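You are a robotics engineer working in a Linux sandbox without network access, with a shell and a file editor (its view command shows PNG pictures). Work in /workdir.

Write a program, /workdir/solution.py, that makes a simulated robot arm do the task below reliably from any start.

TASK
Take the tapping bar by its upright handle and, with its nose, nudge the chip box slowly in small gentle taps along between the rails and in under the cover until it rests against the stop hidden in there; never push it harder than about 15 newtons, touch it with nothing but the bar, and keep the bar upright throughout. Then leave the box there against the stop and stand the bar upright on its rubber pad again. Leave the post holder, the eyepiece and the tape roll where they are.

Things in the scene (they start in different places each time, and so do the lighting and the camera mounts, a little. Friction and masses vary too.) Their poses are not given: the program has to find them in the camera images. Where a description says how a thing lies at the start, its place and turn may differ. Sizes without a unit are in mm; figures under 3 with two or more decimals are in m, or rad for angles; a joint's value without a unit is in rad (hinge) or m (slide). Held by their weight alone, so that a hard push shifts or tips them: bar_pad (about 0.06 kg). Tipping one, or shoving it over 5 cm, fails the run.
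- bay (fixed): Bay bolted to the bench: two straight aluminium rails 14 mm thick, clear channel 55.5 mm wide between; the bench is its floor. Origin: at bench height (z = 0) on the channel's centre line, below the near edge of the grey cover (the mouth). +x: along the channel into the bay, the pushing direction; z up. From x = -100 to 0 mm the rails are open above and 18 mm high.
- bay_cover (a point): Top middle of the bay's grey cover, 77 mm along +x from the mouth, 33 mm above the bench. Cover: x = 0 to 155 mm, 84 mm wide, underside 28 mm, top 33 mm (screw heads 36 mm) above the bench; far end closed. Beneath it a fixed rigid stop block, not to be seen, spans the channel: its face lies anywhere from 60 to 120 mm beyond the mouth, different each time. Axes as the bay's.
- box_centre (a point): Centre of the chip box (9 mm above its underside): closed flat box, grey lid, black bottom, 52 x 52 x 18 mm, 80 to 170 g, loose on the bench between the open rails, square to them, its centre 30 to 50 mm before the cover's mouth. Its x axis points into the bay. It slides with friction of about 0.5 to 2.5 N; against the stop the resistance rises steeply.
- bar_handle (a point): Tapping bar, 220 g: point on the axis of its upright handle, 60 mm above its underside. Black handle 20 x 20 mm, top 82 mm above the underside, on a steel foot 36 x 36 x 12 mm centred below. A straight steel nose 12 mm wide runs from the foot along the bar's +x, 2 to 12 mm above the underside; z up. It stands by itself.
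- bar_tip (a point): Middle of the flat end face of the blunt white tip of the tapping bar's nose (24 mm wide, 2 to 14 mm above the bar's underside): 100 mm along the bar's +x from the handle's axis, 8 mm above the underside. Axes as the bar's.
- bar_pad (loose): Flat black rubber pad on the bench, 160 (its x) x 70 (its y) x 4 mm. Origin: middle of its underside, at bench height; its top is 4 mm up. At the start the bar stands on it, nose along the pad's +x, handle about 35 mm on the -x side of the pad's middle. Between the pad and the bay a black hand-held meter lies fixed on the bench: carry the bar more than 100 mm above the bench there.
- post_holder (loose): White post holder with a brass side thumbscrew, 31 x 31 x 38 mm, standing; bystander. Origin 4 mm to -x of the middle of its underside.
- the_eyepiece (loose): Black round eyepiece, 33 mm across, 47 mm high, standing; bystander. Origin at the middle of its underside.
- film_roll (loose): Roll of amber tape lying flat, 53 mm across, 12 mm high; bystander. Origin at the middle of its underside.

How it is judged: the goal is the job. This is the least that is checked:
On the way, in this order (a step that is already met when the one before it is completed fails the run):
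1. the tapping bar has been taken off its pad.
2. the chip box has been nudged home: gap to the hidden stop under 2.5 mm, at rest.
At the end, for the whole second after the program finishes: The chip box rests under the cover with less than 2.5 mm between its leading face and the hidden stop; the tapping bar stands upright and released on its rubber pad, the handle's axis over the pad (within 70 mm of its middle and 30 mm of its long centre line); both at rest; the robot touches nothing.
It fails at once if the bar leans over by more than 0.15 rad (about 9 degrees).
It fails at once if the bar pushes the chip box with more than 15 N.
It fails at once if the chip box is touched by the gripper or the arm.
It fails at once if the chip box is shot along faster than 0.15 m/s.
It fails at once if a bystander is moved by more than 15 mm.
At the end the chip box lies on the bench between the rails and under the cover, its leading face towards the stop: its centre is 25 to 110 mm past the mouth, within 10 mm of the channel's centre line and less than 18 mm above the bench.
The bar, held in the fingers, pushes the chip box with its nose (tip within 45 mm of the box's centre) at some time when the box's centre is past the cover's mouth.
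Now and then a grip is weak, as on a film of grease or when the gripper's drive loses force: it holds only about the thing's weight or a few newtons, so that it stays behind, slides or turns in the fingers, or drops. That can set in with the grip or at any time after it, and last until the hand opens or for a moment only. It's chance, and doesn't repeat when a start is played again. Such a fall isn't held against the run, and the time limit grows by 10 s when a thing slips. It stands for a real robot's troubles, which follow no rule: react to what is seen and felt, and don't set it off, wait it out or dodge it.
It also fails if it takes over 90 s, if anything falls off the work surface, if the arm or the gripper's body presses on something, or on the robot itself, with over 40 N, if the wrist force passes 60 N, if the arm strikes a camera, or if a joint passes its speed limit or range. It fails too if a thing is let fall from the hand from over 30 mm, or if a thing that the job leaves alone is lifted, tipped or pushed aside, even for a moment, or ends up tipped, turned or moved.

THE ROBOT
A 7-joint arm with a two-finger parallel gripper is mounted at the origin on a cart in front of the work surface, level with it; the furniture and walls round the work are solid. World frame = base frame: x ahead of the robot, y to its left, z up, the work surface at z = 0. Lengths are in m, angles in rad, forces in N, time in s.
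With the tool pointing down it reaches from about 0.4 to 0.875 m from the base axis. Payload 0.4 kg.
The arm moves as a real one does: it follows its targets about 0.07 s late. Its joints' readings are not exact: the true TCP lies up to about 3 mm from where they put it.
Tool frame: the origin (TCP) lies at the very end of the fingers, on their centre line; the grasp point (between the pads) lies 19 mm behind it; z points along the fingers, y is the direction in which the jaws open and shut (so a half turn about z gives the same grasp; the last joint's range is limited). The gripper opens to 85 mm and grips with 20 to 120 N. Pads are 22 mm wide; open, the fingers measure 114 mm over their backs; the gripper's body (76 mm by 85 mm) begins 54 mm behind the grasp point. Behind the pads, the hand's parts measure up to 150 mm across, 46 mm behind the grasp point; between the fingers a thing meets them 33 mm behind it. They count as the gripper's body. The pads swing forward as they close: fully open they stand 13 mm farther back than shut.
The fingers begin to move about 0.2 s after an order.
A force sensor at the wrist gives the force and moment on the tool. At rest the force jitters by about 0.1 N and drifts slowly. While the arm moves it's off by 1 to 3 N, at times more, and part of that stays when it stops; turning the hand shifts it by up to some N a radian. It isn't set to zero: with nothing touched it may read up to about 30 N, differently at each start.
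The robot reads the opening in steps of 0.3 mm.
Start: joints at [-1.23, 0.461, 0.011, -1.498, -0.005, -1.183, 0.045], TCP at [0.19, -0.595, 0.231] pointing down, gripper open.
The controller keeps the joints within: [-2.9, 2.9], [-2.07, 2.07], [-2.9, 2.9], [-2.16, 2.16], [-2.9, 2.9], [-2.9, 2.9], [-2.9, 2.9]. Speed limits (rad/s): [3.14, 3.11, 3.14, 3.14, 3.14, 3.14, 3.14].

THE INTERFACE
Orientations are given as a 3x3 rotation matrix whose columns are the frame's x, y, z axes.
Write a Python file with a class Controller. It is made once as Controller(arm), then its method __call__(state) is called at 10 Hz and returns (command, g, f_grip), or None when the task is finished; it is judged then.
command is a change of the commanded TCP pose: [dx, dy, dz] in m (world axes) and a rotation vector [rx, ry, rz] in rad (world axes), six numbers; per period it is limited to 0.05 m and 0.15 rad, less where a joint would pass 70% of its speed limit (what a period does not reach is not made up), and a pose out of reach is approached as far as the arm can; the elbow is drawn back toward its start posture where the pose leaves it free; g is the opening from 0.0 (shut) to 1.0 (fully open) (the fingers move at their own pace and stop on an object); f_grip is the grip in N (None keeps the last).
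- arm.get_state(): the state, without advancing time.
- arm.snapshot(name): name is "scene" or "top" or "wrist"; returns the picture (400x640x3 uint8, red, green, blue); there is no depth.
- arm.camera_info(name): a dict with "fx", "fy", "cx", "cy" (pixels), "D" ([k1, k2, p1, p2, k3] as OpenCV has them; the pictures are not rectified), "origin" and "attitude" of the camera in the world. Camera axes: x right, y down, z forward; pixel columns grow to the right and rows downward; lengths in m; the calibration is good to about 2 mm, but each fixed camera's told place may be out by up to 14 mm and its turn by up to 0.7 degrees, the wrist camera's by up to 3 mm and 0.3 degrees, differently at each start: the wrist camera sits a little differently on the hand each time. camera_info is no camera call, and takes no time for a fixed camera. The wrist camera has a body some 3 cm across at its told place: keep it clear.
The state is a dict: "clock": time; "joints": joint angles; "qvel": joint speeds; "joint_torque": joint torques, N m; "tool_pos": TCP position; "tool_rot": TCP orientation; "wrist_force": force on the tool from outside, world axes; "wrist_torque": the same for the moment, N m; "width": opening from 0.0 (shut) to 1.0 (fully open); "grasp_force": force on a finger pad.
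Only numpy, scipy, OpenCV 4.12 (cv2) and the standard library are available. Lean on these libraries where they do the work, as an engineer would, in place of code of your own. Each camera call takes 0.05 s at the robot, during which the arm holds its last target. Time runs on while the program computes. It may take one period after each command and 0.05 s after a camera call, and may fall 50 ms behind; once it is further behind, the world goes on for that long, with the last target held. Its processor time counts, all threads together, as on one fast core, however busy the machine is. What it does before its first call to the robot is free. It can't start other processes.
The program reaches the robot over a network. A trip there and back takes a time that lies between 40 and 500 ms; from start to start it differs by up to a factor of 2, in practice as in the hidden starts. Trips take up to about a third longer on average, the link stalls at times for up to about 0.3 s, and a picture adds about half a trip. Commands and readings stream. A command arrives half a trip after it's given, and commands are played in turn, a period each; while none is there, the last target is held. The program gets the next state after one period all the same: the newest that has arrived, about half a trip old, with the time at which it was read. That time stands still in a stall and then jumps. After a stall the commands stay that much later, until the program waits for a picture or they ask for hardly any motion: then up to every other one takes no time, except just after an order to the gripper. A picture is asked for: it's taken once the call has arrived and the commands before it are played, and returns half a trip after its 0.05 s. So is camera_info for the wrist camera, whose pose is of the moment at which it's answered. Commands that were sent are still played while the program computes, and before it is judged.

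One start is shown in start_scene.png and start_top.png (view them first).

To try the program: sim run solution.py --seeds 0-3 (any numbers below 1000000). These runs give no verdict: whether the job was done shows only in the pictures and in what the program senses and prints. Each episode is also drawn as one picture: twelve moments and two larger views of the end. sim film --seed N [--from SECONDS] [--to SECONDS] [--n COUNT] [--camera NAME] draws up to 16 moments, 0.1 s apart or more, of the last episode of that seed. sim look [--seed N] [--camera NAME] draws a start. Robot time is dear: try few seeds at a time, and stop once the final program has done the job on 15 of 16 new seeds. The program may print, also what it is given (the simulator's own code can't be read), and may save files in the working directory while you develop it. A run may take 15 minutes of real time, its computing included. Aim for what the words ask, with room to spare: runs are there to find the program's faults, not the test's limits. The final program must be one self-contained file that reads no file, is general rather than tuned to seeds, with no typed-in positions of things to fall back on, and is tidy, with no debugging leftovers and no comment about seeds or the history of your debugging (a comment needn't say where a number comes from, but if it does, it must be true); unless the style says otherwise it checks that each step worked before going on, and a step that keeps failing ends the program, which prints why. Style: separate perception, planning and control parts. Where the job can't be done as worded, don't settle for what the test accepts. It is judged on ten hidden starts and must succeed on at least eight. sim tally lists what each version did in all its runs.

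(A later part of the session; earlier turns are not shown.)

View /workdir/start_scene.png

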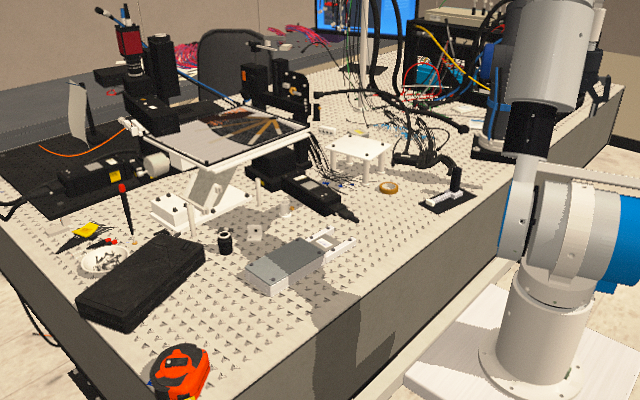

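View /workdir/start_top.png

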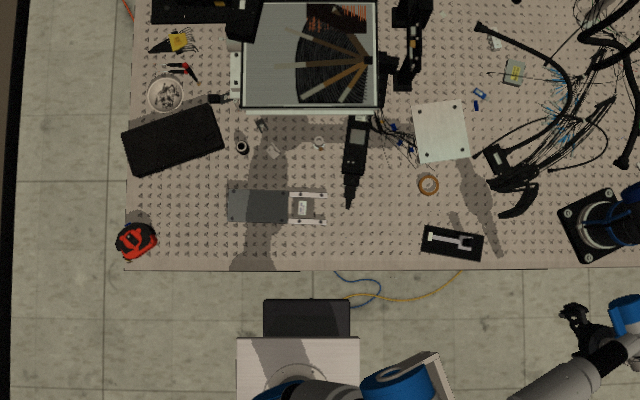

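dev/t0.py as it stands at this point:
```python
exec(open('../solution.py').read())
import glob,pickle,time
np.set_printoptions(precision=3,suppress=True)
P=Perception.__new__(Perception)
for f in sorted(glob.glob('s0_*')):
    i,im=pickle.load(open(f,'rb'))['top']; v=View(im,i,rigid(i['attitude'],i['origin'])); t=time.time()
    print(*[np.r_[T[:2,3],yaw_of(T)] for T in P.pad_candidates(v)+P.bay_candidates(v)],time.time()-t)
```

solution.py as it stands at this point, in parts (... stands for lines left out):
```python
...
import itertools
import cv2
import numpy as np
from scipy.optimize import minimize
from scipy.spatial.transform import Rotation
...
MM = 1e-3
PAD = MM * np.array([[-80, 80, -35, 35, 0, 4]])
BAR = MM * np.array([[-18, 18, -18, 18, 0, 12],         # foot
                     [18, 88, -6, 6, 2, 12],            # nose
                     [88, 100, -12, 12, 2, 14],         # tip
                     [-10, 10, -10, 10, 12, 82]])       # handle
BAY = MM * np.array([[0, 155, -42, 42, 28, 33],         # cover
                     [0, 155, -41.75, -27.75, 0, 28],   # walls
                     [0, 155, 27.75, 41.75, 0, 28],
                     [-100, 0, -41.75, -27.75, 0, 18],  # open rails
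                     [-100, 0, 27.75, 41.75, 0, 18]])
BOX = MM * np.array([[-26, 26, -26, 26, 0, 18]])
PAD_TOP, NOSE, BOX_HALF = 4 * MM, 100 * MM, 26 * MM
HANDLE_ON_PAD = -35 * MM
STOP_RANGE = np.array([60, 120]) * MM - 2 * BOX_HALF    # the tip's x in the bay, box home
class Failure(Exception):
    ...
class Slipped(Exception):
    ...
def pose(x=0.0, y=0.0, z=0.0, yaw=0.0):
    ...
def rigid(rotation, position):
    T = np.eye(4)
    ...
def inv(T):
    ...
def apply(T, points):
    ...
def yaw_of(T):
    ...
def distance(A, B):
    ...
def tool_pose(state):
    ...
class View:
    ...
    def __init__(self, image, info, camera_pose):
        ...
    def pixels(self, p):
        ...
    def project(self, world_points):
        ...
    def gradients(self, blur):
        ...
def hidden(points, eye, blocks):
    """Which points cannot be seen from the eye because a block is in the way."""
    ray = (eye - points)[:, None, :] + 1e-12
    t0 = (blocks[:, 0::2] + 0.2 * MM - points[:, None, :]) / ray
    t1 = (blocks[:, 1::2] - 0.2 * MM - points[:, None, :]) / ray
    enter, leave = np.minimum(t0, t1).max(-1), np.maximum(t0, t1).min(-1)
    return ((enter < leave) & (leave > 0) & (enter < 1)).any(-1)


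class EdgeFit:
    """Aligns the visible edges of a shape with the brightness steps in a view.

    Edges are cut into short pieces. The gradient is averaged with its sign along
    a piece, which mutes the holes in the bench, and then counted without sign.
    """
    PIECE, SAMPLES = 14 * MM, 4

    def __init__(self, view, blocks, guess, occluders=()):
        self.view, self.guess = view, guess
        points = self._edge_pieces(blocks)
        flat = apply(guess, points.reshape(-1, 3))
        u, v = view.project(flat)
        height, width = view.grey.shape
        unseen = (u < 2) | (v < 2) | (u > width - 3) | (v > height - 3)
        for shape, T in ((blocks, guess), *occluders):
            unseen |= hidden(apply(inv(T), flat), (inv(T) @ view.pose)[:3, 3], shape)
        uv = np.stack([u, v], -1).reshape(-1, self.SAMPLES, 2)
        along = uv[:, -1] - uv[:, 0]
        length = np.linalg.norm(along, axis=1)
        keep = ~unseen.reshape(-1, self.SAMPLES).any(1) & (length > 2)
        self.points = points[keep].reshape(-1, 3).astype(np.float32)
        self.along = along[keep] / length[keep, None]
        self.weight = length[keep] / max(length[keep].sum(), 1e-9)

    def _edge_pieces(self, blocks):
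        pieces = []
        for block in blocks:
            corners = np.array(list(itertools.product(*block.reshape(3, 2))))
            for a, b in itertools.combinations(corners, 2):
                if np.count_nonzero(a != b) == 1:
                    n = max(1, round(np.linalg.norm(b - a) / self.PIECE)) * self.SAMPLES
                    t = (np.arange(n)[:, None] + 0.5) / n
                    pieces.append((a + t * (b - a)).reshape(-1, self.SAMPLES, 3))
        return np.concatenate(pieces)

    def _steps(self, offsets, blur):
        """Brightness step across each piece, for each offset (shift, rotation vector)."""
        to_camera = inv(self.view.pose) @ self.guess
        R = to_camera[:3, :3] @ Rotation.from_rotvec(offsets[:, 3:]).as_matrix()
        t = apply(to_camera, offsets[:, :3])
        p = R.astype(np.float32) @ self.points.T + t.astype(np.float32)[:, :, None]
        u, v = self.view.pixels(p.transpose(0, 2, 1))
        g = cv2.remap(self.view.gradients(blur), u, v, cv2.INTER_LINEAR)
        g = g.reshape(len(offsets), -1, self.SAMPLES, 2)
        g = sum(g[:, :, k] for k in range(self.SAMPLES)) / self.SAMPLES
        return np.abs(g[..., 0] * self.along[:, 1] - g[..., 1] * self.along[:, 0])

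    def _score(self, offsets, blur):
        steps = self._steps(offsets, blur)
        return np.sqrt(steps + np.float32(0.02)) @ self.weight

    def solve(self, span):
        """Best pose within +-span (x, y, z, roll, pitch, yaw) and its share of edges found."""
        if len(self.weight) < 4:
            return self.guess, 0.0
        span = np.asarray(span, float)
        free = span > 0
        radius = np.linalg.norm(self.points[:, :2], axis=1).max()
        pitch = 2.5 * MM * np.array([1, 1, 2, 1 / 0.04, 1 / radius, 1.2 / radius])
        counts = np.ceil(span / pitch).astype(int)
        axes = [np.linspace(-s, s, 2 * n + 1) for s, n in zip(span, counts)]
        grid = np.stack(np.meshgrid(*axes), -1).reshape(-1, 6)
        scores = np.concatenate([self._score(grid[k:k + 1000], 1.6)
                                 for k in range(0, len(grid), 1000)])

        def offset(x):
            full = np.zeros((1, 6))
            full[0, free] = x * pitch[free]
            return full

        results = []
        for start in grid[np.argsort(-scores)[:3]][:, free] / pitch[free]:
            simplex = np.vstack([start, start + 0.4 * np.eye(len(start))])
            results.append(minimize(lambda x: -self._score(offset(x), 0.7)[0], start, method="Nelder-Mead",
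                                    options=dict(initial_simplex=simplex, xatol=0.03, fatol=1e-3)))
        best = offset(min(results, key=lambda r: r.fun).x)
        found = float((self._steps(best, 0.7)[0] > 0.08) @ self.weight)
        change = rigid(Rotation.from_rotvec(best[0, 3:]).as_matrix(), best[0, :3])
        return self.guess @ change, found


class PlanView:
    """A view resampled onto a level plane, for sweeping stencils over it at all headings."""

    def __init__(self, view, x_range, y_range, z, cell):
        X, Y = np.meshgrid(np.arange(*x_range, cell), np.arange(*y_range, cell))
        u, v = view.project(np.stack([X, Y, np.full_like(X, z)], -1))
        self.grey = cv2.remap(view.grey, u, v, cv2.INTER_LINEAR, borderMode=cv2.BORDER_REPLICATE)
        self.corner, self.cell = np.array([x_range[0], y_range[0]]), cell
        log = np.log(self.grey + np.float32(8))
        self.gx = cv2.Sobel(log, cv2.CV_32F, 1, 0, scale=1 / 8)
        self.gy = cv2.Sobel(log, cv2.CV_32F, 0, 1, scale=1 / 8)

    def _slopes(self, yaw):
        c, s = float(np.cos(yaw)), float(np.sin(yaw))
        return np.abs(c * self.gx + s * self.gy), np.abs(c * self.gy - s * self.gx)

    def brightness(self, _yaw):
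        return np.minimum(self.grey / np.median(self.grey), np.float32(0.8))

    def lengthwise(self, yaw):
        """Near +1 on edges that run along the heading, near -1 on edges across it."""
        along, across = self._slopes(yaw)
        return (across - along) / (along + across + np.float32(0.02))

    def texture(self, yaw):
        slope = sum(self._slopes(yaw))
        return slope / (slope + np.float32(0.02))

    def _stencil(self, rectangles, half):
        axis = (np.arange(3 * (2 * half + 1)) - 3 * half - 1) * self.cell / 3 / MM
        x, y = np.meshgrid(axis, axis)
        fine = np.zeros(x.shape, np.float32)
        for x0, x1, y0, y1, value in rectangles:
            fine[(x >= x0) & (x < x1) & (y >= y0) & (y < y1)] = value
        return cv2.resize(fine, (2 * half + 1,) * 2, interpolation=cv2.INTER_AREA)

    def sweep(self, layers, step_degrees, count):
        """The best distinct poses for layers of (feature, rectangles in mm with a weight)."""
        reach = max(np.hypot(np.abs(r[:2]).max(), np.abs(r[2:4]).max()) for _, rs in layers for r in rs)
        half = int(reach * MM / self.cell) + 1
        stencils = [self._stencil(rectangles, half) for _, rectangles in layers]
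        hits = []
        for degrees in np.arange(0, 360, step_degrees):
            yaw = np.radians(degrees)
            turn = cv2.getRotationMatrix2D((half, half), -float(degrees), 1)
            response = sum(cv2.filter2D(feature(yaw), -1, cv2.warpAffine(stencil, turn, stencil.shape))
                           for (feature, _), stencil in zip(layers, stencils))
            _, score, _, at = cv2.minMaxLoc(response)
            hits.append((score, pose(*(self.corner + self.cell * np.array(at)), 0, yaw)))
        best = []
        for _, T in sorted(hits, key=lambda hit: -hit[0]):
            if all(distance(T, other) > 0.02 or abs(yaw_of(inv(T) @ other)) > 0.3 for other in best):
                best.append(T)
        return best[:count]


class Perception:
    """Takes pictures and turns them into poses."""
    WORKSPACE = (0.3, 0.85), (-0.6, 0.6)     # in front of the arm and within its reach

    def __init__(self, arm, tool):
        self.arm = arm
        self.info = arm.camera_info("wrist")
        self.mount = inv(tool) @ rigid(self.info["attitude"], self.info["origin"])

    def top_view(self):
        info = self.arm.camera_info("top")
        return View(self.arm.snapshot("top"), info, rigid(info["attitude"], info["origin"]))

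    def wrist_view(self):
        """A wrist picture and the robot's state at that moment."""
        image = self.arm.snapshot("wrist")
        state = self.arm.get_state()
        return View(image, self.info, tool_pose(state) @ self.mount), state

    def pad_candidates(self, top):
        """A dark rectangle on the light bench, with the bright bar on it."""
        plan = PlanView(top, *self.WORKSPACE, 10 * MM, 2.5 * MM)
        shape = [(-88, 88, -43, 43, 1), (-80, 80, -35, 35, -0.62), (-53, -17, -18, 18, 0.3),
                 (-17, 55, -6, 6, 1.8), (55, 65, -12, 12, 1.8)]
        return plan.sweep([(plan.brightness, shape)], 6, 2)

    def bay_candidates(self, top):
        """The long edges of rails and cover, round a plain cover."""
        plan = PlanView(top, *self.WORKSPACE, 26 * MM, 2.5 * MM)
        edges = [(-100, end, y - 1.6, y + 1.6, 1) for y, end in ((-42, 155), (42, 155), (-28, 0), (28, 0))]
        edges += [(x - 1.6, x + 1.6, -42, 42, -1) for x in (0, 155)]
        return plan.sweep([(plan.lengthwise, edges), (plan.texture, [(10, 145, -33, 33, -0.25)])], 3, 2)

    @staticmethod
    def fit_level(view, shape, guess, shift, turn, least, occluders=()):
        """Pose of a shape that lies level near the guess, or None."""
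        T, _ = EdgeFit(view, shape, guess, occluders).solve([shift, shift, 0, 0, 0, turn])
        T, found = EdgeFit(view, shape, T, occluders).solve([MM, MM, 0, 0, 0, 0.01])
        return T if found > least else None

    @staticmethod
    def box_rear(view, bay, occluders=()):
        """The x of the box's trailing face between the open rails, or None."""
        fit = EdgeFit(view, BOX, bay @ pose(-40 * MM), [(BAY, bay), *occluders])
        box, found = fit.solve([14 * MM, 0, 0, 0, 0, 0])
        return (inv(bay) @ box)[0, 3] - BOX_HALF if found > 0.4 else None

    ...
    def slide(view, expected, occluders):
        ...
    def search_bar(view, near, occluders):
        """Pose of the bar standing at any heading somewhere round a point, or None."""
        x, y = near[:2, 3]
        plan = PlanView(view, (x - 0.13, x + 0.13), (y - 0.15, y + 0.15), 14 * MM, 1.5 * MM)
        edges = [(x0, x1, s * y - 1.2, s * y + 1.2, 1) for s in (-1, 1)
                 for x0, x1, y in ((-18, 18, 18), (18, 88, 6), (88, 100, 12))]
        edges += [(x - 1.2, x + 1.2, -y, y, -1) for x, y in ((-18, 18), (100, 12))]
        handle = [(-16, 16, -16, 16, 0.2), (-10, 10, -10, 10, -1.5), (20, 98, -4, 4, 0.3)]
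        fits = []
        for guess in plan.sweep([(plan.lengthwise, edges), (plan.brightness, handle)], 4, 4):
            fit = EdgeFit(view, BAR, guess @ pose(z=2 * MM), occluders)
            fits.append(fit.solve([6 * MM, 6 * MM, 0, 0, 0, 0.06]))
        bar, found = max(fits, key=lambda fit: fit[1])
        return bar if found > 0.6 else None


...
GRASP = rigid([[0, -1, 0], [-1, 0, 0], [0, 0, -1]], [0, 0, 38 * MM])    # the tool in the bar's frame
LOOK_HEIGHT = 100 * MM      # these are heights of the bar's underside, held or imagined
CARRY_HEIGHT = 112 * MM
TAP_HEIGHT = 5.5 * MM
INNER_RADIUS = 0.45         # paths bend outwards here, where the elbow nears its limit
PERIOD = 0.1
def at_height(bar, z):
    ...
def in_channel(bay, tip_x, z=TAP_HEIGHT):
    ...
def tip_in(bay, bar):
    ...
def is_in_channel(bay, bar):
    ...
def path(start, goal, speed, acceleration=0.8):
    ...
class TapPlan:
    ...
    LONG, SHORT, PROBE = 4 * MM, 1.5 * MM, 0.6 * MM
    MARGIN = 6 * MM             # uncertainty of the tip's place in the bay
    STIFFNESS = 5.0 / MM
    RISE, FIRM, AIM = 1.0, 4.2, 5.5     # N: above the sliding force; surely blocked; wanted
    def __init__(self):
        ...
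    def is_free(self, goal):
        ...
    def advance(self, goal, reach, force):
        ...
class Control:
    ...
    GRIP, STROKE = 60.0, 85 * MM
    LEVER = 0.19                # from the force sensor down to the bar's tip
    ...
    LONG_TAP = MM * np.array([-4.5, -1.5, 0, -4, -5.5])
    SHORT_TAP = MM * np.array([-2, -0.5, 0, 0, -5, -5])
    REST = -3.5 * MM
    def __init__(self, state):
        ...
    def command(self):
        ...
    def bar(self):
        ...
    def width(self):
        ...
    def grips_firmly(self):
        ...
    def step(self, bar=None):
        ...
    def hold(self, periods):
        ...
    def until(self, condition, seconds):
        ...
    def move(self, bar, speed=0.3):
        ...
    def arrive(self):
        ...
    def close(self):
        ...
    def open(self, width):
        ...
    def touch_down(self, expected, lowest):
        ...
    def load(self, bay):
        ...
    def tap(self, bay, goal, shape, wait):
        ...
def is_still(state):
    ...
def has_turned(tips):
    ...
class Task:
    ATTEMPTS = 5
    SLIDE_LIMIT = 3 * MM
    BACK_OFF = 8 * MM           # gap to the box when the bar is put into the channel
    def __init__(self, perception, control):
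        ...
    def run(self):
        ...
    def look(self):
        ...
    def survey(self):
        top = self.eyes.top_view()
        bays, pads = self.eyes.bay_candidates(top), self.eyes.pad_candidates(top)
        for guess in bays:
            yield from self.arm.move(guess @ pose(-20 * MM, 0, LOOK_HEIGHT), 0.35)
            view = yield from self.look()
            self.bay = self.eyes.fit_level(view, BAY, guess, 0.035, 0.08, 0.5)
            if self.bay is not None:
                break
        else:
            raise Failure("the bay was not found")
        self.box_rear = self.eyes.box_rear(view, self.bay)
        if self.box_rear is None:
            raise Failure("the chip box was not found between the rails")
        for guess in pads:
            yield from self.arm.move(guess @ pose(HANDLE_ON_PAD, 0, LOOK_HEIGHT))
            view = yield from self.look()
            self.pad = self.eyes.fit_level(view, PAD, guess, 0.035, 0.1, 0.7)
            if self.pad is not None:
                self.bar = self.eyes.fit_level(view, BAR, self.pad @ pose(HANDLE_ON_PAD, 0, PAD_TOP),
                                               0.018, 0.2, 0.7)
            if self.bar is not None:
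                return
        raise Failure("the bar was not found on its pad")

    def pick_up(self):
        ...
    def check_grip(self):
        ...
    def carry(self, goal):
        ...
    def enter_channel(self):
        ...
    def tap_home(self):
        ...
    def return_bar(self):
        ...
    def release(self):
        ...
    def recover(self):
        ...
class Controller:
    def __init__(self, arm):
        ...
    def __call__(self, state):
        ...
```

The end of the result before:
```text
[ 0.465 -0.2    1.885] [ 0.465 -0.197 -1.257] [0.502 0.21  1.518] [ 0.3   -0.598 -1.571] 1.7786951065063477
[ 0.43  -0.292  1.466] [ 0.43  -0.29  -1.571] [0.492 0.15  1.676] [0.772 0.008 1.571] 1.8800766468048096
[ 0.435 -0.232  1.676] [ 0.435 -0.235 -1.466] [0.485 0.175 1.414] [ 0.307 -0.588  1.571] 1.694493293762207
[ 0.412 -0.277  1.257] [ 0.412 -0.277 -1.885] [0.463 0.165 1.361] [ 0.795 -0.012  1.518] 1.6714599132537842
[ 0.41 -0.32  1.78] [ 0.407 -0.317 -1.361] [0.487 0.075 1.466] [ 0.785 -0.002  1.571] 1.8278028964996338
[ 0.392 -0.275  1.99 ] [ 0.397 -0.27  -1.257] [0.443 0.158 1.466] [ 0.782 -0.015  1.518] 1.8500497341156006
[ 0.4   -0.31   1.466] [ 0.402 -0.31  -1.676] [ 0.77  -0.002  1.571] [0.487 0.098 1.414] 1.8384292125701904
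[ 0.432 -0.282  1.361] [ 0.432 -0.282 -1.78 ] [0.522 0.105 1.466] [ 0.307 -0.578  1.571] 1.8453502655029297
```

```bash
cd /workdir/dev; python3 - <<'E'
s=open('../solution.py').read()
a=s.index("    def _stencil("); b=s.index("        best = []")
s=s[:a]+'''    def _stencil(self, rectangles, middle, half):
        axis = (np.arange(3 * (2 * half + 1)) - 3 * half - 1) * self.cell / 3 / MM
        x, y = np.meshgrid(axis + middle, axis)
        fine = np.zeros(x.shape, np.float32)
        for x0, x1, y0, y1, value in rectangles:
            fine[(x >= x0) & (x < x1) & (y >= y0) & (y < y1)] = value
        return cv2.resize(fine, (2 * half + 1,) * 2, interpolation=cv2.INTER_AREA)

    def sweep(self, layers, step_degrees, count):
        """The best distinct poses for layers of (feature, rectangles in mm with a weight)."""
        bounds = np.concatenate([rectangles for _, rectangles in layers])
        middle = (bounds[:, 0].min() + bounds[:, 1].max()) / 2
        half = int(np.hypot(bounds[:, 1].max() - middle, bounds[:, 3].max()) * MM / self.cell) + 1
        stencils = [self._stencil(rectangles, middle, half) for _, rectangles in layers]
        hits = []
        for degrees in np.arange(0, 360, step_degrees):
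            yaw = np.radians(degrees)
            turn = cv2.getRotationMatrix2D((half, half), -float(degrees), 1)
            response = 0
            for (feature, _), stencil in zip(layers, stencils):
                turned = cv2.warpAffine(stencil, turn, stencil.shape)
                response = response + cv2.matchTemplate(feature(yaw), turned, cv2.TM_CCORR)
            _, score, _, at = cv2.minMaxLoc(response)
            centre = self.corner + self.cell * (np.array(at) + half)
            hits.append((score, pose(*centre, 0, yaw) @ pose(-middle * MM)))
'''+s[b:]
s=s.replace("WORKSPACE = (0.3, 0.85), (-0.6, 0.6)     # in front of the arm and within its reach","WORKSPACE = (0.2, 0.9), (-0.65, 0.65)    # in front of the arm and within its reach")
s=s.replace("10 * MM, 2.5 * MM)","10 * MM, 3.5 * MM)").replace("26 * MM, 2.5 * MM)","26 * MM, 3 * MM)")
s=s.replace('''for x in (0, 155)]
''','''for x in (0, 155)]
        edges += [(x, x + 25, -45, 45, -0.1) for x in (-130, 160)]      # the edges end here
''')
s=s.replace("(x - 0.13, x + 0.13), (y - 0.15, y + 0.15)","(x - 0.2, x + 0.2), (y - 0.24, y + 0.24)").replace("14 * MM, 1.5 * MM)","14 * MM, 2 * MM)")
s=s.replace("-0.25)])], 3, 2)","-0.25)])], 4, 3)")
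open('../solution.py','w').write(s)
E
sed -i 's/^        best = \[\]/        best = []; print([round(h[0],1) for h in sorted(hits,key=lambda h:-h[0])[:8]],end=" ")#DBG/' ../solution.py; python3 t0.py; sed -i 's/; print(.*#DBG//' ../solution.py
```

```text
[249.6, 237.3, 190.8, 187.8, 184.6, 171.6, 157.0, 154.4] [37.3, 1.6, -0.4, -6.5, -8.1, -11.9, -25.4, -30.4] [ 0.466 -0.202  1.885] [ 0.466 -0.199 -1.152] [0.505 0.208 1.536] [ 0.51   0.361 -1.606] [ 0.758 -0.352 -3.002] 0.27110791206359863
[228.9, 228.6, 193.0, 180.3, 178.3, 166.6, 161.8, 149.1] [25.5, 7.5, -12.6, -17.7, -24.9, -25.9, -27.1, -30.1] [ 0.431 -0.293  1.571] [ 0.431 -0.29  -1.571] [0.491 0.151 1.676] [ 0.746 -0.322 -3.002] [ 0.593 -0.342  0.14 ] 0.3017561435699463
[256.0, 240.4, 202.6, 183.9, 172.5, 166.0, 162.4, 140.3] [28.7, -5.6, -7.4, -9.0, -16.3, -17.3, -20.2, -22.3] [ 0.434 -0.234  1.676] [ 0.434 -0.234 -1.466] [0.483 0.175 1.396] [ 0.617 -0.36   0.14 ] [ 0.511  0.328 -1.745] 0.2885243892669678
[254.0, 238.2, 188.7, 177.3, 171.3, 170.5, 149.6, 140.5] [36.6, 18.4, 3.4, 1.8, -12.1, -13.3, -14.6, -17.7] [ 0.413 -0.279  1.257] [ 0.413 -0.279 -1.885] [0.462 0.166 1.396] [ 0.49   0.319 -1.745] [ 0.608 -0.363  0.14 ] 0.28823113441467285
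[182.2, 158.6, 156.1, 150.8, 142.2, 132.5, 126.0, 121.2] [14.7, 4.8, -21.6, -27.4, -29.1, -30.2, -36.4, -41.5] [ 0.41  -0.321  1.78 ] [ 0.407 -0.318 -1.361] [0.488 0.07  1.466] [ 0.369 -0.239  1.606] [ 0.498  0.229 -1.606] 0.2707481384277344
[186.9, 175.8, 168.0, 164.3, 161.6, 145.9, 138.7, 137.6] [23.2, -7.5, -8.5, -9.9, -27.5, -28.9, -33.4, -34.4] [ 0.393 -0.276  1.99 ] [ 0.396 -0.269 -1.257] [0.443 0.16  1.466] [ 0.461  0.316 -1.676] [ 0.378 -0.192  1.955] 0.2795689105987549
[219.2, 211.1, 179.7, 170.9, 154.6, 153.2, 146.2, 143.0] [13.9, -6.1, -18.0, -21.8, -26.2, -28.6, -28.6, -39.3] [ 0.4   -0.31   1.466] [ 0.403 -0.31  -1.676] [0.489 0.097 1.396] [ 0.52   0.25  -1.745] [ 0.755 -0.35   3.142] 0.23230695724487305
[256.5, 255.5, 190.1, 188.5, 184.6, 177.2, 150.5, 146.2] [22.2, -1.7, -15.1, -16.2, -27.7, -31.6, -36.9, -37.1] [ 0.431 -0.283  1.361] [ 0.431 -0.283 -1.78 ] [0.524 0.103 1.466] [ 0.542  0.259 -1.676] [ 0.761 -0.34  -3.002] 0.2517549991607666
```

```bash
cd /workdir/dev; python3 - <<'E'
s=open('../solution.py').read()
a=s.index("        for guess in pads:"); b=s.index('        raise Failure("the bar was not found on its pad")')
s=s[:a]+'''        for guess in pads:
            if guess[:3, 0] @ self.bay[:3, 0] < 0:      # either end will do to look; spare the wrist
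                guess = guess @ pose(yaw=np.pi)
            yield from self.arm.move(guess @ pose(HANDLE_ON_PAD, 0, LOOK_HEIGHT))
            view = yield from self.look()
            self.pad, self.bar = self.eyes.pad_and_bar(view, guess)
            if self.bar is not None:
                return
'''+s[b:]
s=s.replace('''    @staticmethod
    def box_rear(''','''    def pad_and_bar(self, view, guess):
        """Poses of the pad and of the bar on it, whichever way it points, or Nones."""
        pad = self.fit_level(view, PAD, guess, 0.035, 0.12, 0.7)
        if pad is None:
            return None, None
        options = []
        for end in (pad, pad @ pose(yaw=np.pi)):
            fit = EdgeFit(view, BAR, end @ pose(HANDLE_ON_PAD, 0, PAD_TOP))
            options.append((end, *fit.solve([0.018, 0.018, 0, 0, 0, 0.2])))
        pad, bar, _ = max(options, key=lambda option: self.contrast(view, BAR, option[1]))
        return pad, self.fit_level(view, BAR, bar, MM, 0.01, 0.75)

    @staticmethod
    def contrast(view, shape, T, occluders=()):
        return EdgeFit(view, shape, T, occluders).score(np.zeros((1, 6)), 0.7)[0]

    @staticmethod
    def box_rear(''').replace("_score(","score(").replace("shape)], 6, 2)","shape)], 6, 3)")
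open('../solution.py','w').write(s)
E
cat > go.sh <<'E'
#!/bin/bash
cd /workdir; cat solution.py dev/hook.py $2 > dev/dbg.py; sim run dev/dbg.py --seeds $1
E
chmod +x go.sh; ./go.sh 0-3
```

```text
seed 0: stopped at 90.00 s: out of time (90.0 s, 1.15 s of it while the program computed)
  peaks (forces smoothed over 0.04 s; joint_speed as a share of its limit): {'wrist_N': 11.3, 'joint_speed': 0.27}
  printed:
    box home: stop 107 mm past the mouth, last tap 6.6 N
    59.6 s: the bar is not seen in the fingers; taking it again
    66.5 s: the bar slid 5 mm; taking it again
    73.6 s: the bar is not properly gripped; taking it again
    79.3 s: the bar is not seen in the fingers; taking it again
    87.0 s: the bar is not seen in the fingers; taking it again
seed 1: ran (54.96 s, 0.49 s of it while the program computed)
  peaks (forces smoothed over 0.04 s; joint_speed as a share of its limit): {'wrist_N': 18.6, 'joint_speed': 0.26}
  printed:
    box home: stop 77 mm past the mouth, last tap 5.0 N
    done: the bar stands on its pad
    r_20513_1375 survey:0.0 pick_up:10.4 enter_channel:13.9 tap_home:19.2 return_bar:43.9 release:51.5
    slides 13.9:0.3/0.87 15.1:0.2/0.78 17.0:0.1/0.69 18.4:0.4/0.72 45.3:-0.1/0.73 46.5:0.5/0.67 49.4:0.6/0.83
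    taps 18 period 0.79 maxstride 1.91 slideF 0.4 (22.9 22.1 0.3N) (24.4 23.5 0.3N) (25.9 24.4 -0.0N) (27.4 25.0 5.3N) (27.5 25.0 5.0N)
seed 2: ran (61.72 s, 0.53 s of it while the program computed)
  peaks (forces smoothed over 0.04 s; joint_speed as a share of its limit): {'wrist_N': 31.97, 'joint_speed': 0.33}
  printed:
    box home: stop 95 mm past the mouth, last tap 6.7 N
    done: the bar stands on its pad
    r_20521_1379 survey:0.0 pick_up:10.5 enter_channel:14.0 tap_home:19.3 return_bar:50.6 release:58.2
    slides 14.0:0.7/0.80 15.2:0.1/0.78 17.0:1.3/0.70 18.4:0.7/0.71 52.3:0.6/0.77 53.4:0.8/0.73 56.3:0.5/0.86
    taps 30 period 0.71 maxstride 2.59 slideF 0.4 (40.3 38.8 0.4N) (41.8 40.6 0.3N) (43.3 41.8 0.3N) (44.8 42.8 4.3N) (45.1 42.8 6.7N)
seed 3: stopped at 24.06 s: the force at the wrist passed 60 N (24.06 s, 0.64 s of it while the program computed)
  peaks (forces smoothed over 0.04 s; joint_speed as a share of its limit): {'wrist_N': 61.98, 'joint_speed': 0.33}
  printed:
    17.4 s: the bar is not seen in the fingers; taking it again
seed 0 drawn, picture: /workdir/pics/film_19_0.png
seed 1 drawn, picture: /workdir/pics/film_19_1.png
seed 2 drawn, picture: /workdir/pics/film_19_2.png
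seed 3 drawn, picture: /workdir/pics/film_19_3.png
4 run
```

View /workdir/pics/film_19_3.png

View /workdir/pics/film_19_0.png

```bash
cd /workdir/dev; cat > lg.py <<'E'
exec(open('../solution.py').read())
import pickle,sys
np.set_printoptions(precision=1,suppress=True,linewidth=200)
d=pickle.load(open(sys.argv[1]+'.pkl','rb')); B=inv(d['bay']); t0,t1=map(float,sys.argv[2:4])
for T,st in d['L']:
    if t0<=st['clock']<=t1:
        print('%.2f'%st['clock'],tip_in(d['bay'],T@inv(GRASP))*1e3,tip_in(d['bay'],tool_pose(st)@inv(GRASP))*1e3,B[:3,:3]@st['wrist_force'],B[:3,:3]@st['wrist_torque']/.19,'%.1f %.0f'%(st['width']*85,st['grasp_force']))
E
python3 lg.py r_20521_1379 7 15; python3 lg.py r_20521_1379 55.5 60
```

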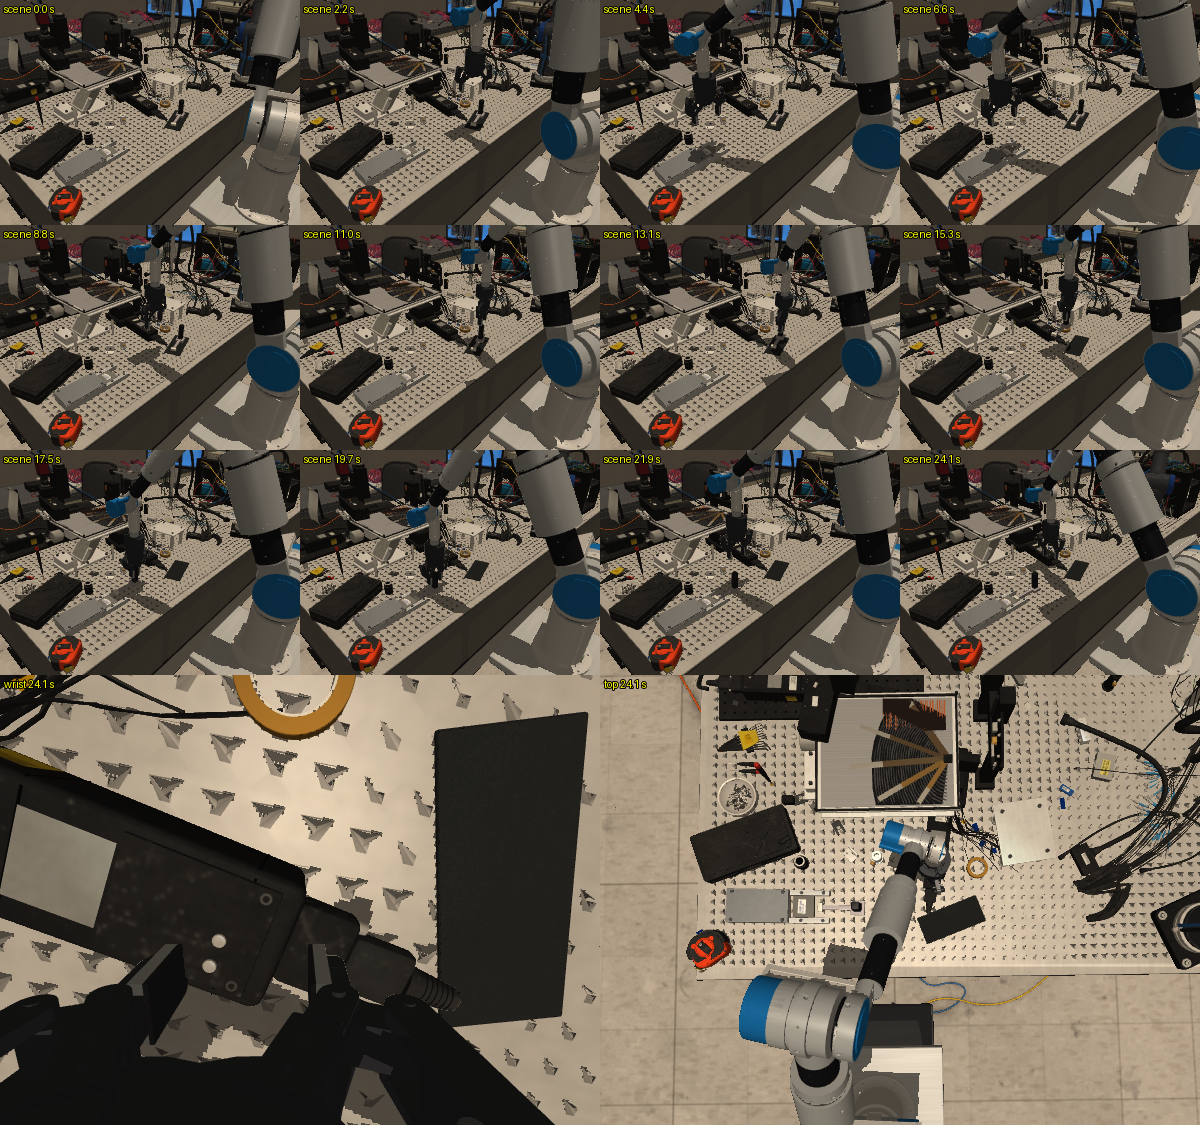

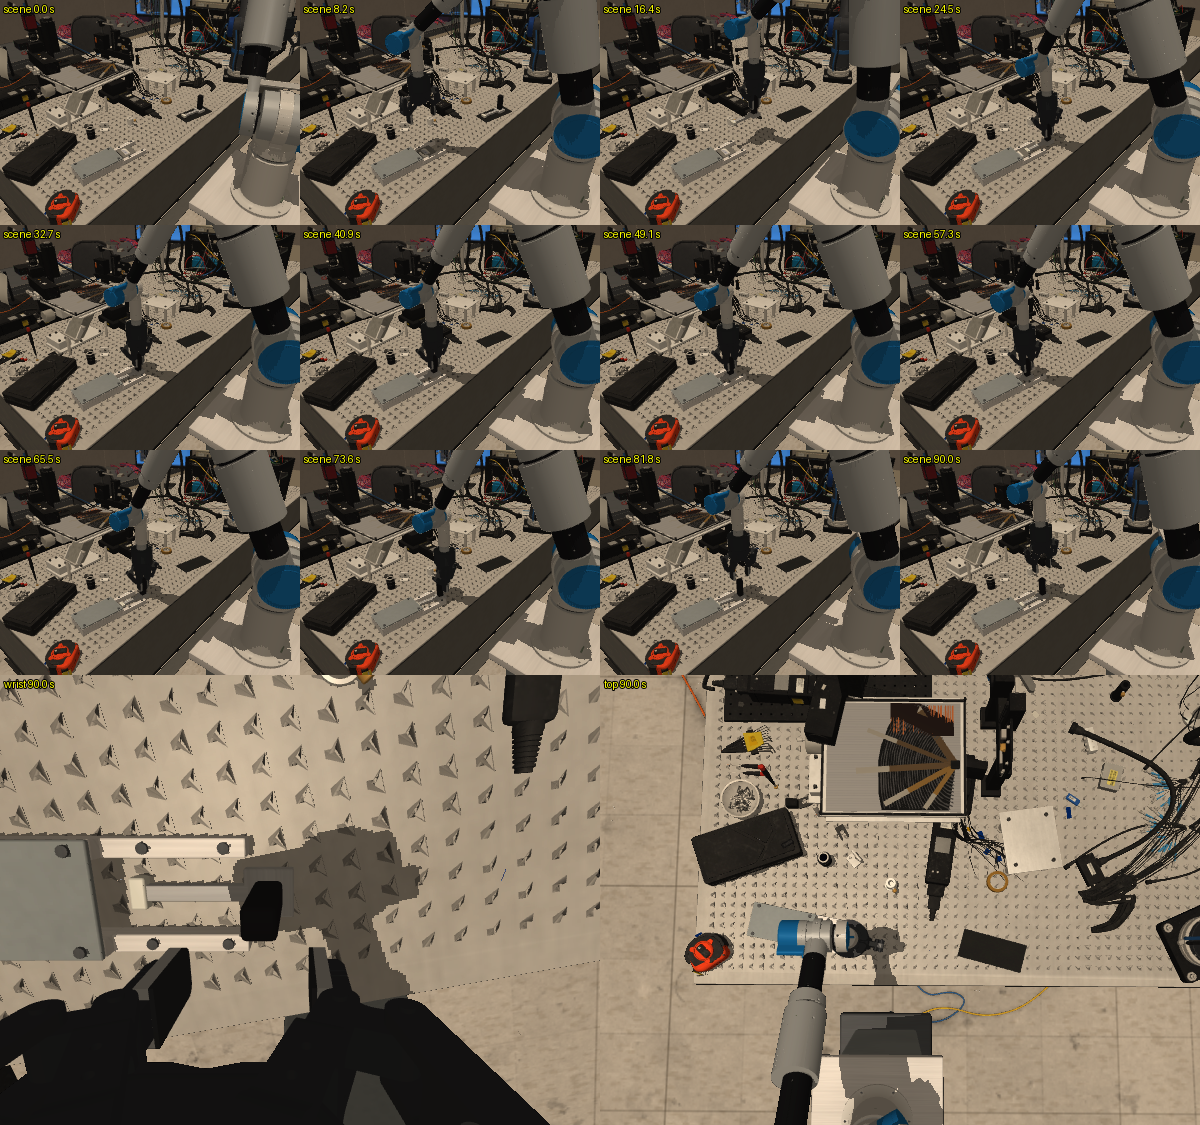

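```text
7.00 [ 88.9 -14.9 100. ] [ 89.  -14.9 100. ] [-1.5 -0.1 -6.7] [-0.1 -0.6  0. ] 85.1 0
7.10 [ 88.9 -14.9 100. ] [ 89.  -14.8 100. ] [-1.6  0.  -6.7] [-0.1 -0.6  0. ] 85.1 0
7.20 [ 88.9 -14.9 100. ] [ 89.  -14.9 100. ] [-1.8 -0.2 -6.6] [-0.1 -0.6  0. ] 85.1 0
7.31 [ 89.  -14.9 100. ] [ 89.  -14.9 100. ] [-1.5 -0.1 -6.5] [-0.  -0.6  0. ] 85.1 0
7.40 [ 88.9 -14.9 100. ] [ 89.  -14.8 100. ] [-1.7 -0.  -6.5] [-0.  -0.6  0. ] 85.1 0
7.50 [ 88.9 -14.9 100. ] [ 89.  -14.8 100. ] [-1.7 -0.1 -6.6] [-0.1 -0.6  0. ] 85.1 0
7.60 [ 85.2 -15.  100. ] [ 89.  -14.8 100. ] [-1.5  0.  -6.6] [-0.1 -0.6  0. ] 85.1 0
8.20 [ 74.4 -15.  100. ] [ 88.9 -14.9 100. ] [-1.5 -0.2 -6.5] [-0.  -0.6 -0. ] 85.1 0
8.31 [ 57.5 -15.1 100. ] [ 88.9 -14.9 100. ] [-1.4 -0.  -6.8] [-0.  -0.6  0. ] 85.1 0
8.44 [ 35.3 -15.3 100. ] [ 87.3 -14.6 100.1] [-1.4 -0.5 -6.6] [ 0.  -0.9  0. ] 85.1 0
8.50 [  8.8 -15.4 100. ] [ 83.6 -14.4  99.3] [-1.4 -0.7 -6.7] [-0.1 -0.9  0. ] 85.1 0
8.61 [-21.3 -15.6 100. ] [ 67.8 -13.5  97. ] [-1.3 -0.4 -8.6] [-0.  -0.7  0. ] 85.1 0
8.73 [-54.1 -15.8 100. ] [ 41.7 -14.   96.9] [-1.2 -2.3 -8.7] [-0.  -0.8  0. ] 85.1 0
8.82 [-88.7 -16.1 100. ] [ 18.  -14.4  97.2] [-2.3  0.6 -6.8] [-0.  -0.7  0. ] 85.1 0
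8.92 [-124.2  -16.3  100. ] [ -8.8 -14.8  97.4] [-0.8  0.7 -7.2] [-0.  -0.7  0. ] 85.1 0
9.03 [-159.8  -16.5  100. ] [-46.4 -15.4  97.7] [-1.2  0.5 -6.8] [ 0.  -0.7 -0. ] 85.1 0
9.12 [-194.5  -16.8  100. ] [-75.  -15.8  97.9] [-2.  -0.6 -6.2] [-0.  -0.6  0. ] 85.1 0
9.23 [-227.5  -17.   100. ] [-116.1  -16.1   98.3] [-0.6 -1.  -8. ] [-0.  -0.3  0. ] 85.1 0
9.32 [-257.9  -17.3  100. ] [-146.2  -14.9   99.1] [-0.4 -1.  -7. ] [ 0.1 -0.7  0. ] 85.1 0
9.43 [-284.8  -17.5  100. ] [-184.   -15.9  100.5] [ 0.7 -2.4 -5.1] [ 0.  -0.5  0. ] 85.1 0
9.53 [-307.3  -17.7  100. ] [-215.   -16.3  100.6] [-2.7  0.  -8.3] [ 0.  -0.5 -0. ] 85.1 0
9.62 [-324.5  -17.8  100. ] [-244.   -16.6  100.5] [-2.6  0.2 -7.8] [ 0.1 -0.5  0. ] 85.1 0
9.72 [-335.4  -17.9  100. ] [-274.7  -16.9  100.4] [-2.9 -1.2 -6.8] [ 0.1 -0.5  0. ] 85.1 0
9.82 [-339.3  -17.9  100. ] [-298.8  -17.1  100.2] [-3.5 -1.3 -7.7] [-0.  -0.3 -0. ] 85.1 0
9.93 [-339.3  -17.9  100. ] [-318.2  -17.   100.1] [-2.8 -0.2 -7.1] [ 0.1 -0.6 -0. ] 85.1 0
10.03 [-339.3  -17.9  100. ] [-332.1  -16.9  100. ] [-0.9  0.5 -6.1] [ 0.1 -0.4 -0. ] 85.1 0
10.12 [-339.3  -17.9  100. ] [-339.3  -16.7  100. ] [-2.3 -0.2 -6.6] [ 0.1 -0.4 -0. ] 85.1 0
10.22 [-339.4  -17.1   97.3] [-340.4  -17.   100. ] [-1.9  0.  -6.6] [ 0.1 -0.5 -0. ] 85.1 0
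10.74 [-339.7  -15.    90.7] [-339.1  -17.8   99.7] [-1.3  0.1 -6.7] [ 0.1 -0.6 -0. ] 85.1 0
10.86 [-340.1  -12.3   82. ] [-339.3  -17.8   99.6] [-1.4  0.1 -6.4] [ 0.1 -0.6 -0. ] 85.1 0
10.97 [-340.5   -9.6   73.3] [-339.9  -19.3   99.2] [-1.1 -0.3 -6.1] [-0.1 -0.6 -0. ] 85.1 0
11.05 [-340.8   -7.5   66.7] [-340.6  -18.7   95.5] [-1.  -0.  -5.1] [ 0.  -0.6 -0. ] 81.7 0
11.16 [-341.    -6.6   64. ] [-340.   -14.8   85.7] [-1.   0.1 -6.1] [ 0.1 -0.6  0. ] 67.1 0
11.27 [-341.    -6.6   60.7] [-338.9  -11.    75.1] [-1.   0.1 -7.3] [ 0.1 -0.6 -0. ] 51.9 0
11.36 [-341.    -6.6   52.1] [-339.3   -8.2   67.9] [-2.3  0.3 -7.7] [ 0.1 -0.6 -0. ] 51.0 0
11.46 [-341.    -6.6   40.4] [-340.2   -6.5   64. ] [-1.3  0.1 -6.5] [ 0.2 -0.6 -0. ] 51.0 0
11.56 [-341.    -6.6   27.6] [-341.1   -6.9   61.5] [-1.3 -0.3 -5.9] [ 0.1 -0.6  0. ] 51.0 0
11.65 [-341.    -6.6   15.9] [-342.3   -7.5   55.9] [-1.7 -0.2 -6.4] [ 0.  -0.6 -0. ] 51.0 0
11.77 [-341.    -6.6    7.3] [-343.3   -6.6   42.8] [-0.9  0.2 -5.5] [ 0.1 -0.5 -0. ] 51.0 0
11.87 [-341.    -6.6    4. ] [-342.3   -6.2   29.4] [-2.3 -0.9 -6.4] [ 0.  -0.6 -0. ] 51.0 0
11.97 [-341.    -6.6    4. ] [-341.5   -6.    16.9] [-0.6 -0.1 -5.8] [ 0.1 -0.6  0. ] 51.0 0
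12.07 [-341.    -6.6    4. ] [-341.1   -5.7    7.7] [-1.2 -0.4 -7.4] [-0.  -0.6 -0. ] 51.0 0
12.15 [-341.    -6.6    4. ] [-340.9   -5.6    4.2] [-1.  -0.2 -6.9] [ 0.1 -0.6  0. ] 51.0 0
12.26 [-341.    -6.6    4. ] [-341.    -6.2    3.3] [-1.7 -0.3 -6.4] [-0.  -0.5 -0. ] 51.0 0
12.38 [-341.    -6.6    4. ] [-340.9   -6.3    3.3] [-1.3 -0.  -6.6] [ 0.1 -0.6  0. ] 51.0 0
12.46 [-341.    -6.6    4. ] [-340.8   -6.3    3.3] [-1.6 -0.4 -6.6] [ 0.1 -0.6 -0. ] 51.0 0
12.57 [-341.    -6.6    4. ] [-340.7   -6.4    3.2] [-1.5 -0.2 -6.7] [ 0.1 -0.6 -0. ] 51.0 0
12.67 [-341.    -6.6    4. ] [-340.6   -6.5    3.2] [-1.7 -0.1 -6.7] [-0.  -0.6 -0. ] 47.6 0
12.77 [-341.    -6.6    4. ] [-340.4   -6.3    3.1] [-1.3 -0.1 -6.5] [ 0.1 -0.6 -0. ] 33.0 0
12.88 [-341.    -6.6    4. ] [-340.3   -6.1    3.1] [1.1 1.9 1.6] [ 2.7 -3.2 -0. ] 19.2 60
12.95 [-341.    -6.6    6.3] [-340.3   -6.1    3.1] [1.2 2.4 3.4] [ 2.7 -3.2 -0.1] 19.2 60
13.34 [-341.    -6.6   11.5] [-340.3   -6.1    3.1] [1.6 2.8 6. ] [ 2.9 -3.5 -0. ] 19.2 60
13.45 [-341.    -6.6   16.7] [-340.3   -6.1    3.1] [-0.2  1.8 -4.2] [ 1.8 -1.9 -0. ] 19.2 59
13.56 [-341.    -6.6   19. ] [-340.3   -5.3    4.6] [-1.4 -0.  -9.2] [ 0.1 -0.5 -0. ] 19.2 59
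13.64 [-341.    -6.6   19. ] [-339.9   -4.5    8.4] [-1.8 -0.3 -8.3] [ 0.1 -0.5  0. ] 19.2 59
13.74 [-341.    -6.6   22.2] [-339.6   -3.9   13.2] [-2.2  0.3 -9.7] [ 0.2 -0.5  0. ] 19.2 59
14.13 [-341.    -6.6   30.7] [-340.5   -6.6   19.2] [-1.4 -0.1 -8.8] [ 0.1 -0.5 -0. ] 19.2 59
14.23 [-341.    -6.6   43.1] [-340.9   -6.6   19.4] [-1.4  0.  -8.9] [-0.  -0.4  0. ] 19.2 59
14.32 [-341.    -6.6   57.8] [-341.2   -5.7   20.9] [ -1.1  -0.5 -10.2] [ 0.  -0.4 -0. ] 19.2 59
14.43 [-341.    -6.6   73.2] [-341.2   -5.2   28.9] [-2.3 -0.2 -9.9] [ 0.1 -0.5 -0. ] 19.2 59
14.53 [-341.    -6.6   87.9] [-341.3   -6.1   40.2] [-2.   1.5 -8.8] [ 0.3 -0.6 -0. ] 19.2 59
14.64 [-341.    -6.6  100.3] [-341.    -6.4   54.5] [-0.2  1.1 -8.6] [ 0.2 -0.5 -0. ] 19.2 59
14.71 [-341.    -6.6  108.8] [-341.    -6.4   64.5] [-0.4 -0.6 -8.9] [ 0.1 -0.5 -0. ] 19.2 59
14.83 [-341.    -6.6  112. ] [-341.1   -6.9   83.9] [-1.1  0.5 -8.6] [ 0.1 -0.5 -0. ] 19.2 59
14.94 [-337.4   -6.5  112. ] [-341.2   -7.1   98.4] [-2.9  1.  -8.6] [ 0.2 -0.5 -0. ] 19.2 59
55.50 [-346.3   -4.7   47.6] [-346.9   -7.4   98.4] [-0.7 -0.4 -9.1] [ 0.  -0.5 -0. ] 19.2 59
55.62 [-346.3   -4.7   36. ] [-346.5   -5.8   82. ] [-1.6 -0.4 -9.4] [ 0.1 -0.5 -0. ] 19.2 59
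55.73 [-346.3   -4.7   28. ] [-346.4   -5.1   65.8] [-1.4  1.  -8.6] [ 0.1 -0.4 -0. ] 19.2 59
55.83 [-346.3   -4.7   25. ] [-346.4   -4.8   50.4] [-0.6 -0.5 -8.1] [ 0.1 -0.4 -0. ] 19.2 59
55.86 [-346.3   -4.7   22.3] [-346.3   -4.8   47.1] [-1.   0.8 -8. ] [ 0.1 -0.4 -0. ] 19.2 59
56.41 [-346.3   -4.7   16.5] [-346.3   -4.9   25.3] [-1.3  0.  -8.8] [ 0.1 -0.5 -0. ] 19.2 59
56.50 [-346.3   -4.7   10.7] [-346.3   -5.    25.2] [-1.2  0.  -8.7] [ 0.3 -0.5 -0. ] 19.2 59
56.61 [-346.3   -4.7    8. ] [-346.5   -5.3   23. ] [-1.1  0.8 -7.8] [ 0.1 -0.5 -0. ] 19.2 59
56.72 [-346.3   -4.7    8. ] [-346.5   -5.1   16.9] [-1.6  1.  -8.8] [ 0.1 -0.4  0. ] 19.2 59
56.81 [-346.3   -4.7    8. ] [-346.2   -4.5   11. ] [-1.4  0.1 -9.1] [ 0.1 -0.5 -0. ] 19.2 59
56.90 [-346.3   -4.7    7.4] [-346.1   -3.9    7.6] [ -0.9  -0.3 -10.3] [ 0.1 -0.4 -0. ] 19.2 59
56.99 [-346.3   -4.7    6.8] [-346.   -4.    7.] [-1.5 -0.2 -8.7] [-0.  -0.4 -0. ] 19.2 59
57.11 [-346.3   -4.7    6.2] [-345.8   -4.3    7. ] [-1.2 -0.2 -8.7] [ 0.1 -0.4 -0. ] 19.2 59
57.20 [-346.3   -4.7    5.6] [-345.8   -4.6    6.7] [-1.6 -0.  -9. ] [ 0.1 -0.4  0. ] 19.2 59
57.32 [-346.3   -4.7    5. ] [-346.    -4.5    6.4] [-1.5 -0.2 -8.7] [ 0.1 -0.4 -0. ] 19.2 59
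57.41 [-346.3   -4.7    4.4] [-346.1   -4.6    6.1] [-1.5 -0.2 -8.6] [ 0.1 -0.5 -0. ] 19.2 59
57.51 [-346.3   -4.7    3.8] [-346.2   -4.7    5.8] [-1.2  0.1 -8.3] [ 0.1 -0.5 -0. ] 19.2 59
57.58 [-346.3   -4.7    3.2] [-346.3   -4.9    5.7] [-1.4  0.  -8.5] [ 0.1 -0.5 -0. ] 19.2 59
57.67 [-346.3   -4.7    2.6] [-346.4   -5.     5.4] [-1.6 -0.  -8.5] [ 0.1 -0.5 -0. ] 19.2 59
57.79 [-346.3   -4.7    2. ] [-346.4   -5.3    5.1] [-1.5  0.1 -8.6] [ 0.1 -0.5 -0. ] 19.2 59
57.90 [-346.3   -4.7    1.4] [-346.4   -5.2    4.3] [-1.8  0.1 -8.3] [ 0.1 -0.5 -0. ] 19.2 59
58.00 [-346.3   -4.7    0.8] [-346.4   -4.9    3.3] [-1.6  0.3 -8.7] [ 0.1 -0.5 -0. ] 19.2 59
58.02 [-346.3   -4.7    0.8] [-346.3   -4.9    3. ] [-1.6  0.2 -8.7] [ 0.1 -0.5  0. ] 19.2 59
58.20 [-346.3   -4.7    0.8] [-346.3   -4.9    2.9] [1.7 2.7 8.2] [ 2.7 -3.3 -0. ] 19.2 61
58.31 [-346.3   -4.7    0.8] [-346.3   -4.9    2.9] [ 2.8  3.9 13.1] [ 4.  -4.3  0. ] 19.2 62
58.41 [-346.3   -4.7    0.8] [-346.3   -4.9    2.9] [ 3.7  4.9 17.9] [ 5.1 -5.5  0.1] 19.2 62
58.48 [-346.3   -4.7    0.8] [-346.4   -4.9    2.8] [ 4.4  6.  20.8] [ 6.  -6.2  0.1] 19.2 63
58.62 [-346.3   -4.7    0.8] [-346.5   -5.2    2.3] [-0.3  1.5 -6.8] [ 0.8 -1.  -0. ] 21.5 0
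58.71 [-346.3   -4.7    0.8] [-346.6   -5.4    1.3] [-1.   0.5 -6.4] [ 0.2 -0.7 -0. ] 35.0 0
58.80 [-346.3   -4.7    4.2] [-346.5   -5.     1. ] [-1.1  0.3 -6.4] [ 0.1 -0.6 -0. ] 48.4 0
58.91 [-346.3   -4.7   13.3] [-346.5   -4.9    0.8] [-1.3  0.2 -6.5] [ 0.1 -0.6 -0. ] 49.9 0
59.01 [-346.3   -4.7   26.5] [-346.4   -4.7    0.7] [-1.3 -0.  -6.7] [ 0.1 -0.6 -0. ] 49.9 0
59.12 [-346.3   -4.7   42.2] [-346.2   -3.8    0.9] [-1.5 -0.1 -6.8] [ 0.  -0.5 -0. ] 49.9 0
59.22 [-346.3   -4.7   58.6] [-345.    -0.6    4.7] [-2.2  0.1 -7.4] [ 0.1 -0.6 -0. ] 49.9 0
59.31 [-346.3   -4.7   74.3] [-344.3    0.3   15.2] [-1.9  0.8 -7.1] [ 0.2 -0.6  0. ] 49.9 0
59.40 [-346.3   -4.7   87.5] [-345.1   -1.8   30.3] [-3.1  0.6 -7. ] [ 0.  -0.5  0. ] 49.9 0
59.50 [-346.3   -4.7   96.6] [-345.7   -2.7   47.4] [-1.3  0.6 -6.7] [ 0.1 -0.6 -0. ] 49.9 0
59.60 [-346.3   -4.7  100. ] [-345.8   -3.    63.9] [-1.5  0.  -5.9] [ 0.  -0.6 -0. ] 49.9 0
59.72 [-346.3   -4.7  100. ] [-345.9   -3.3   81.1] [-2.3  0.6 -7.2] [ 0.1 -0.6 -0. ] 49.9 0
59.82 [-346.3   -4.7  100. ] [-346.3   -3.9   92.5] [-2.1  0.1 -7.1] [ 0.1 -0.6 -0. ] 49.9 0
59.91 [-346.3   -4.7  100. ] [-346.5   -4.5   98.6] [-1.8 -0.3 -6.3] [ 0.  -0.6  0. ] 49.9 0
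```

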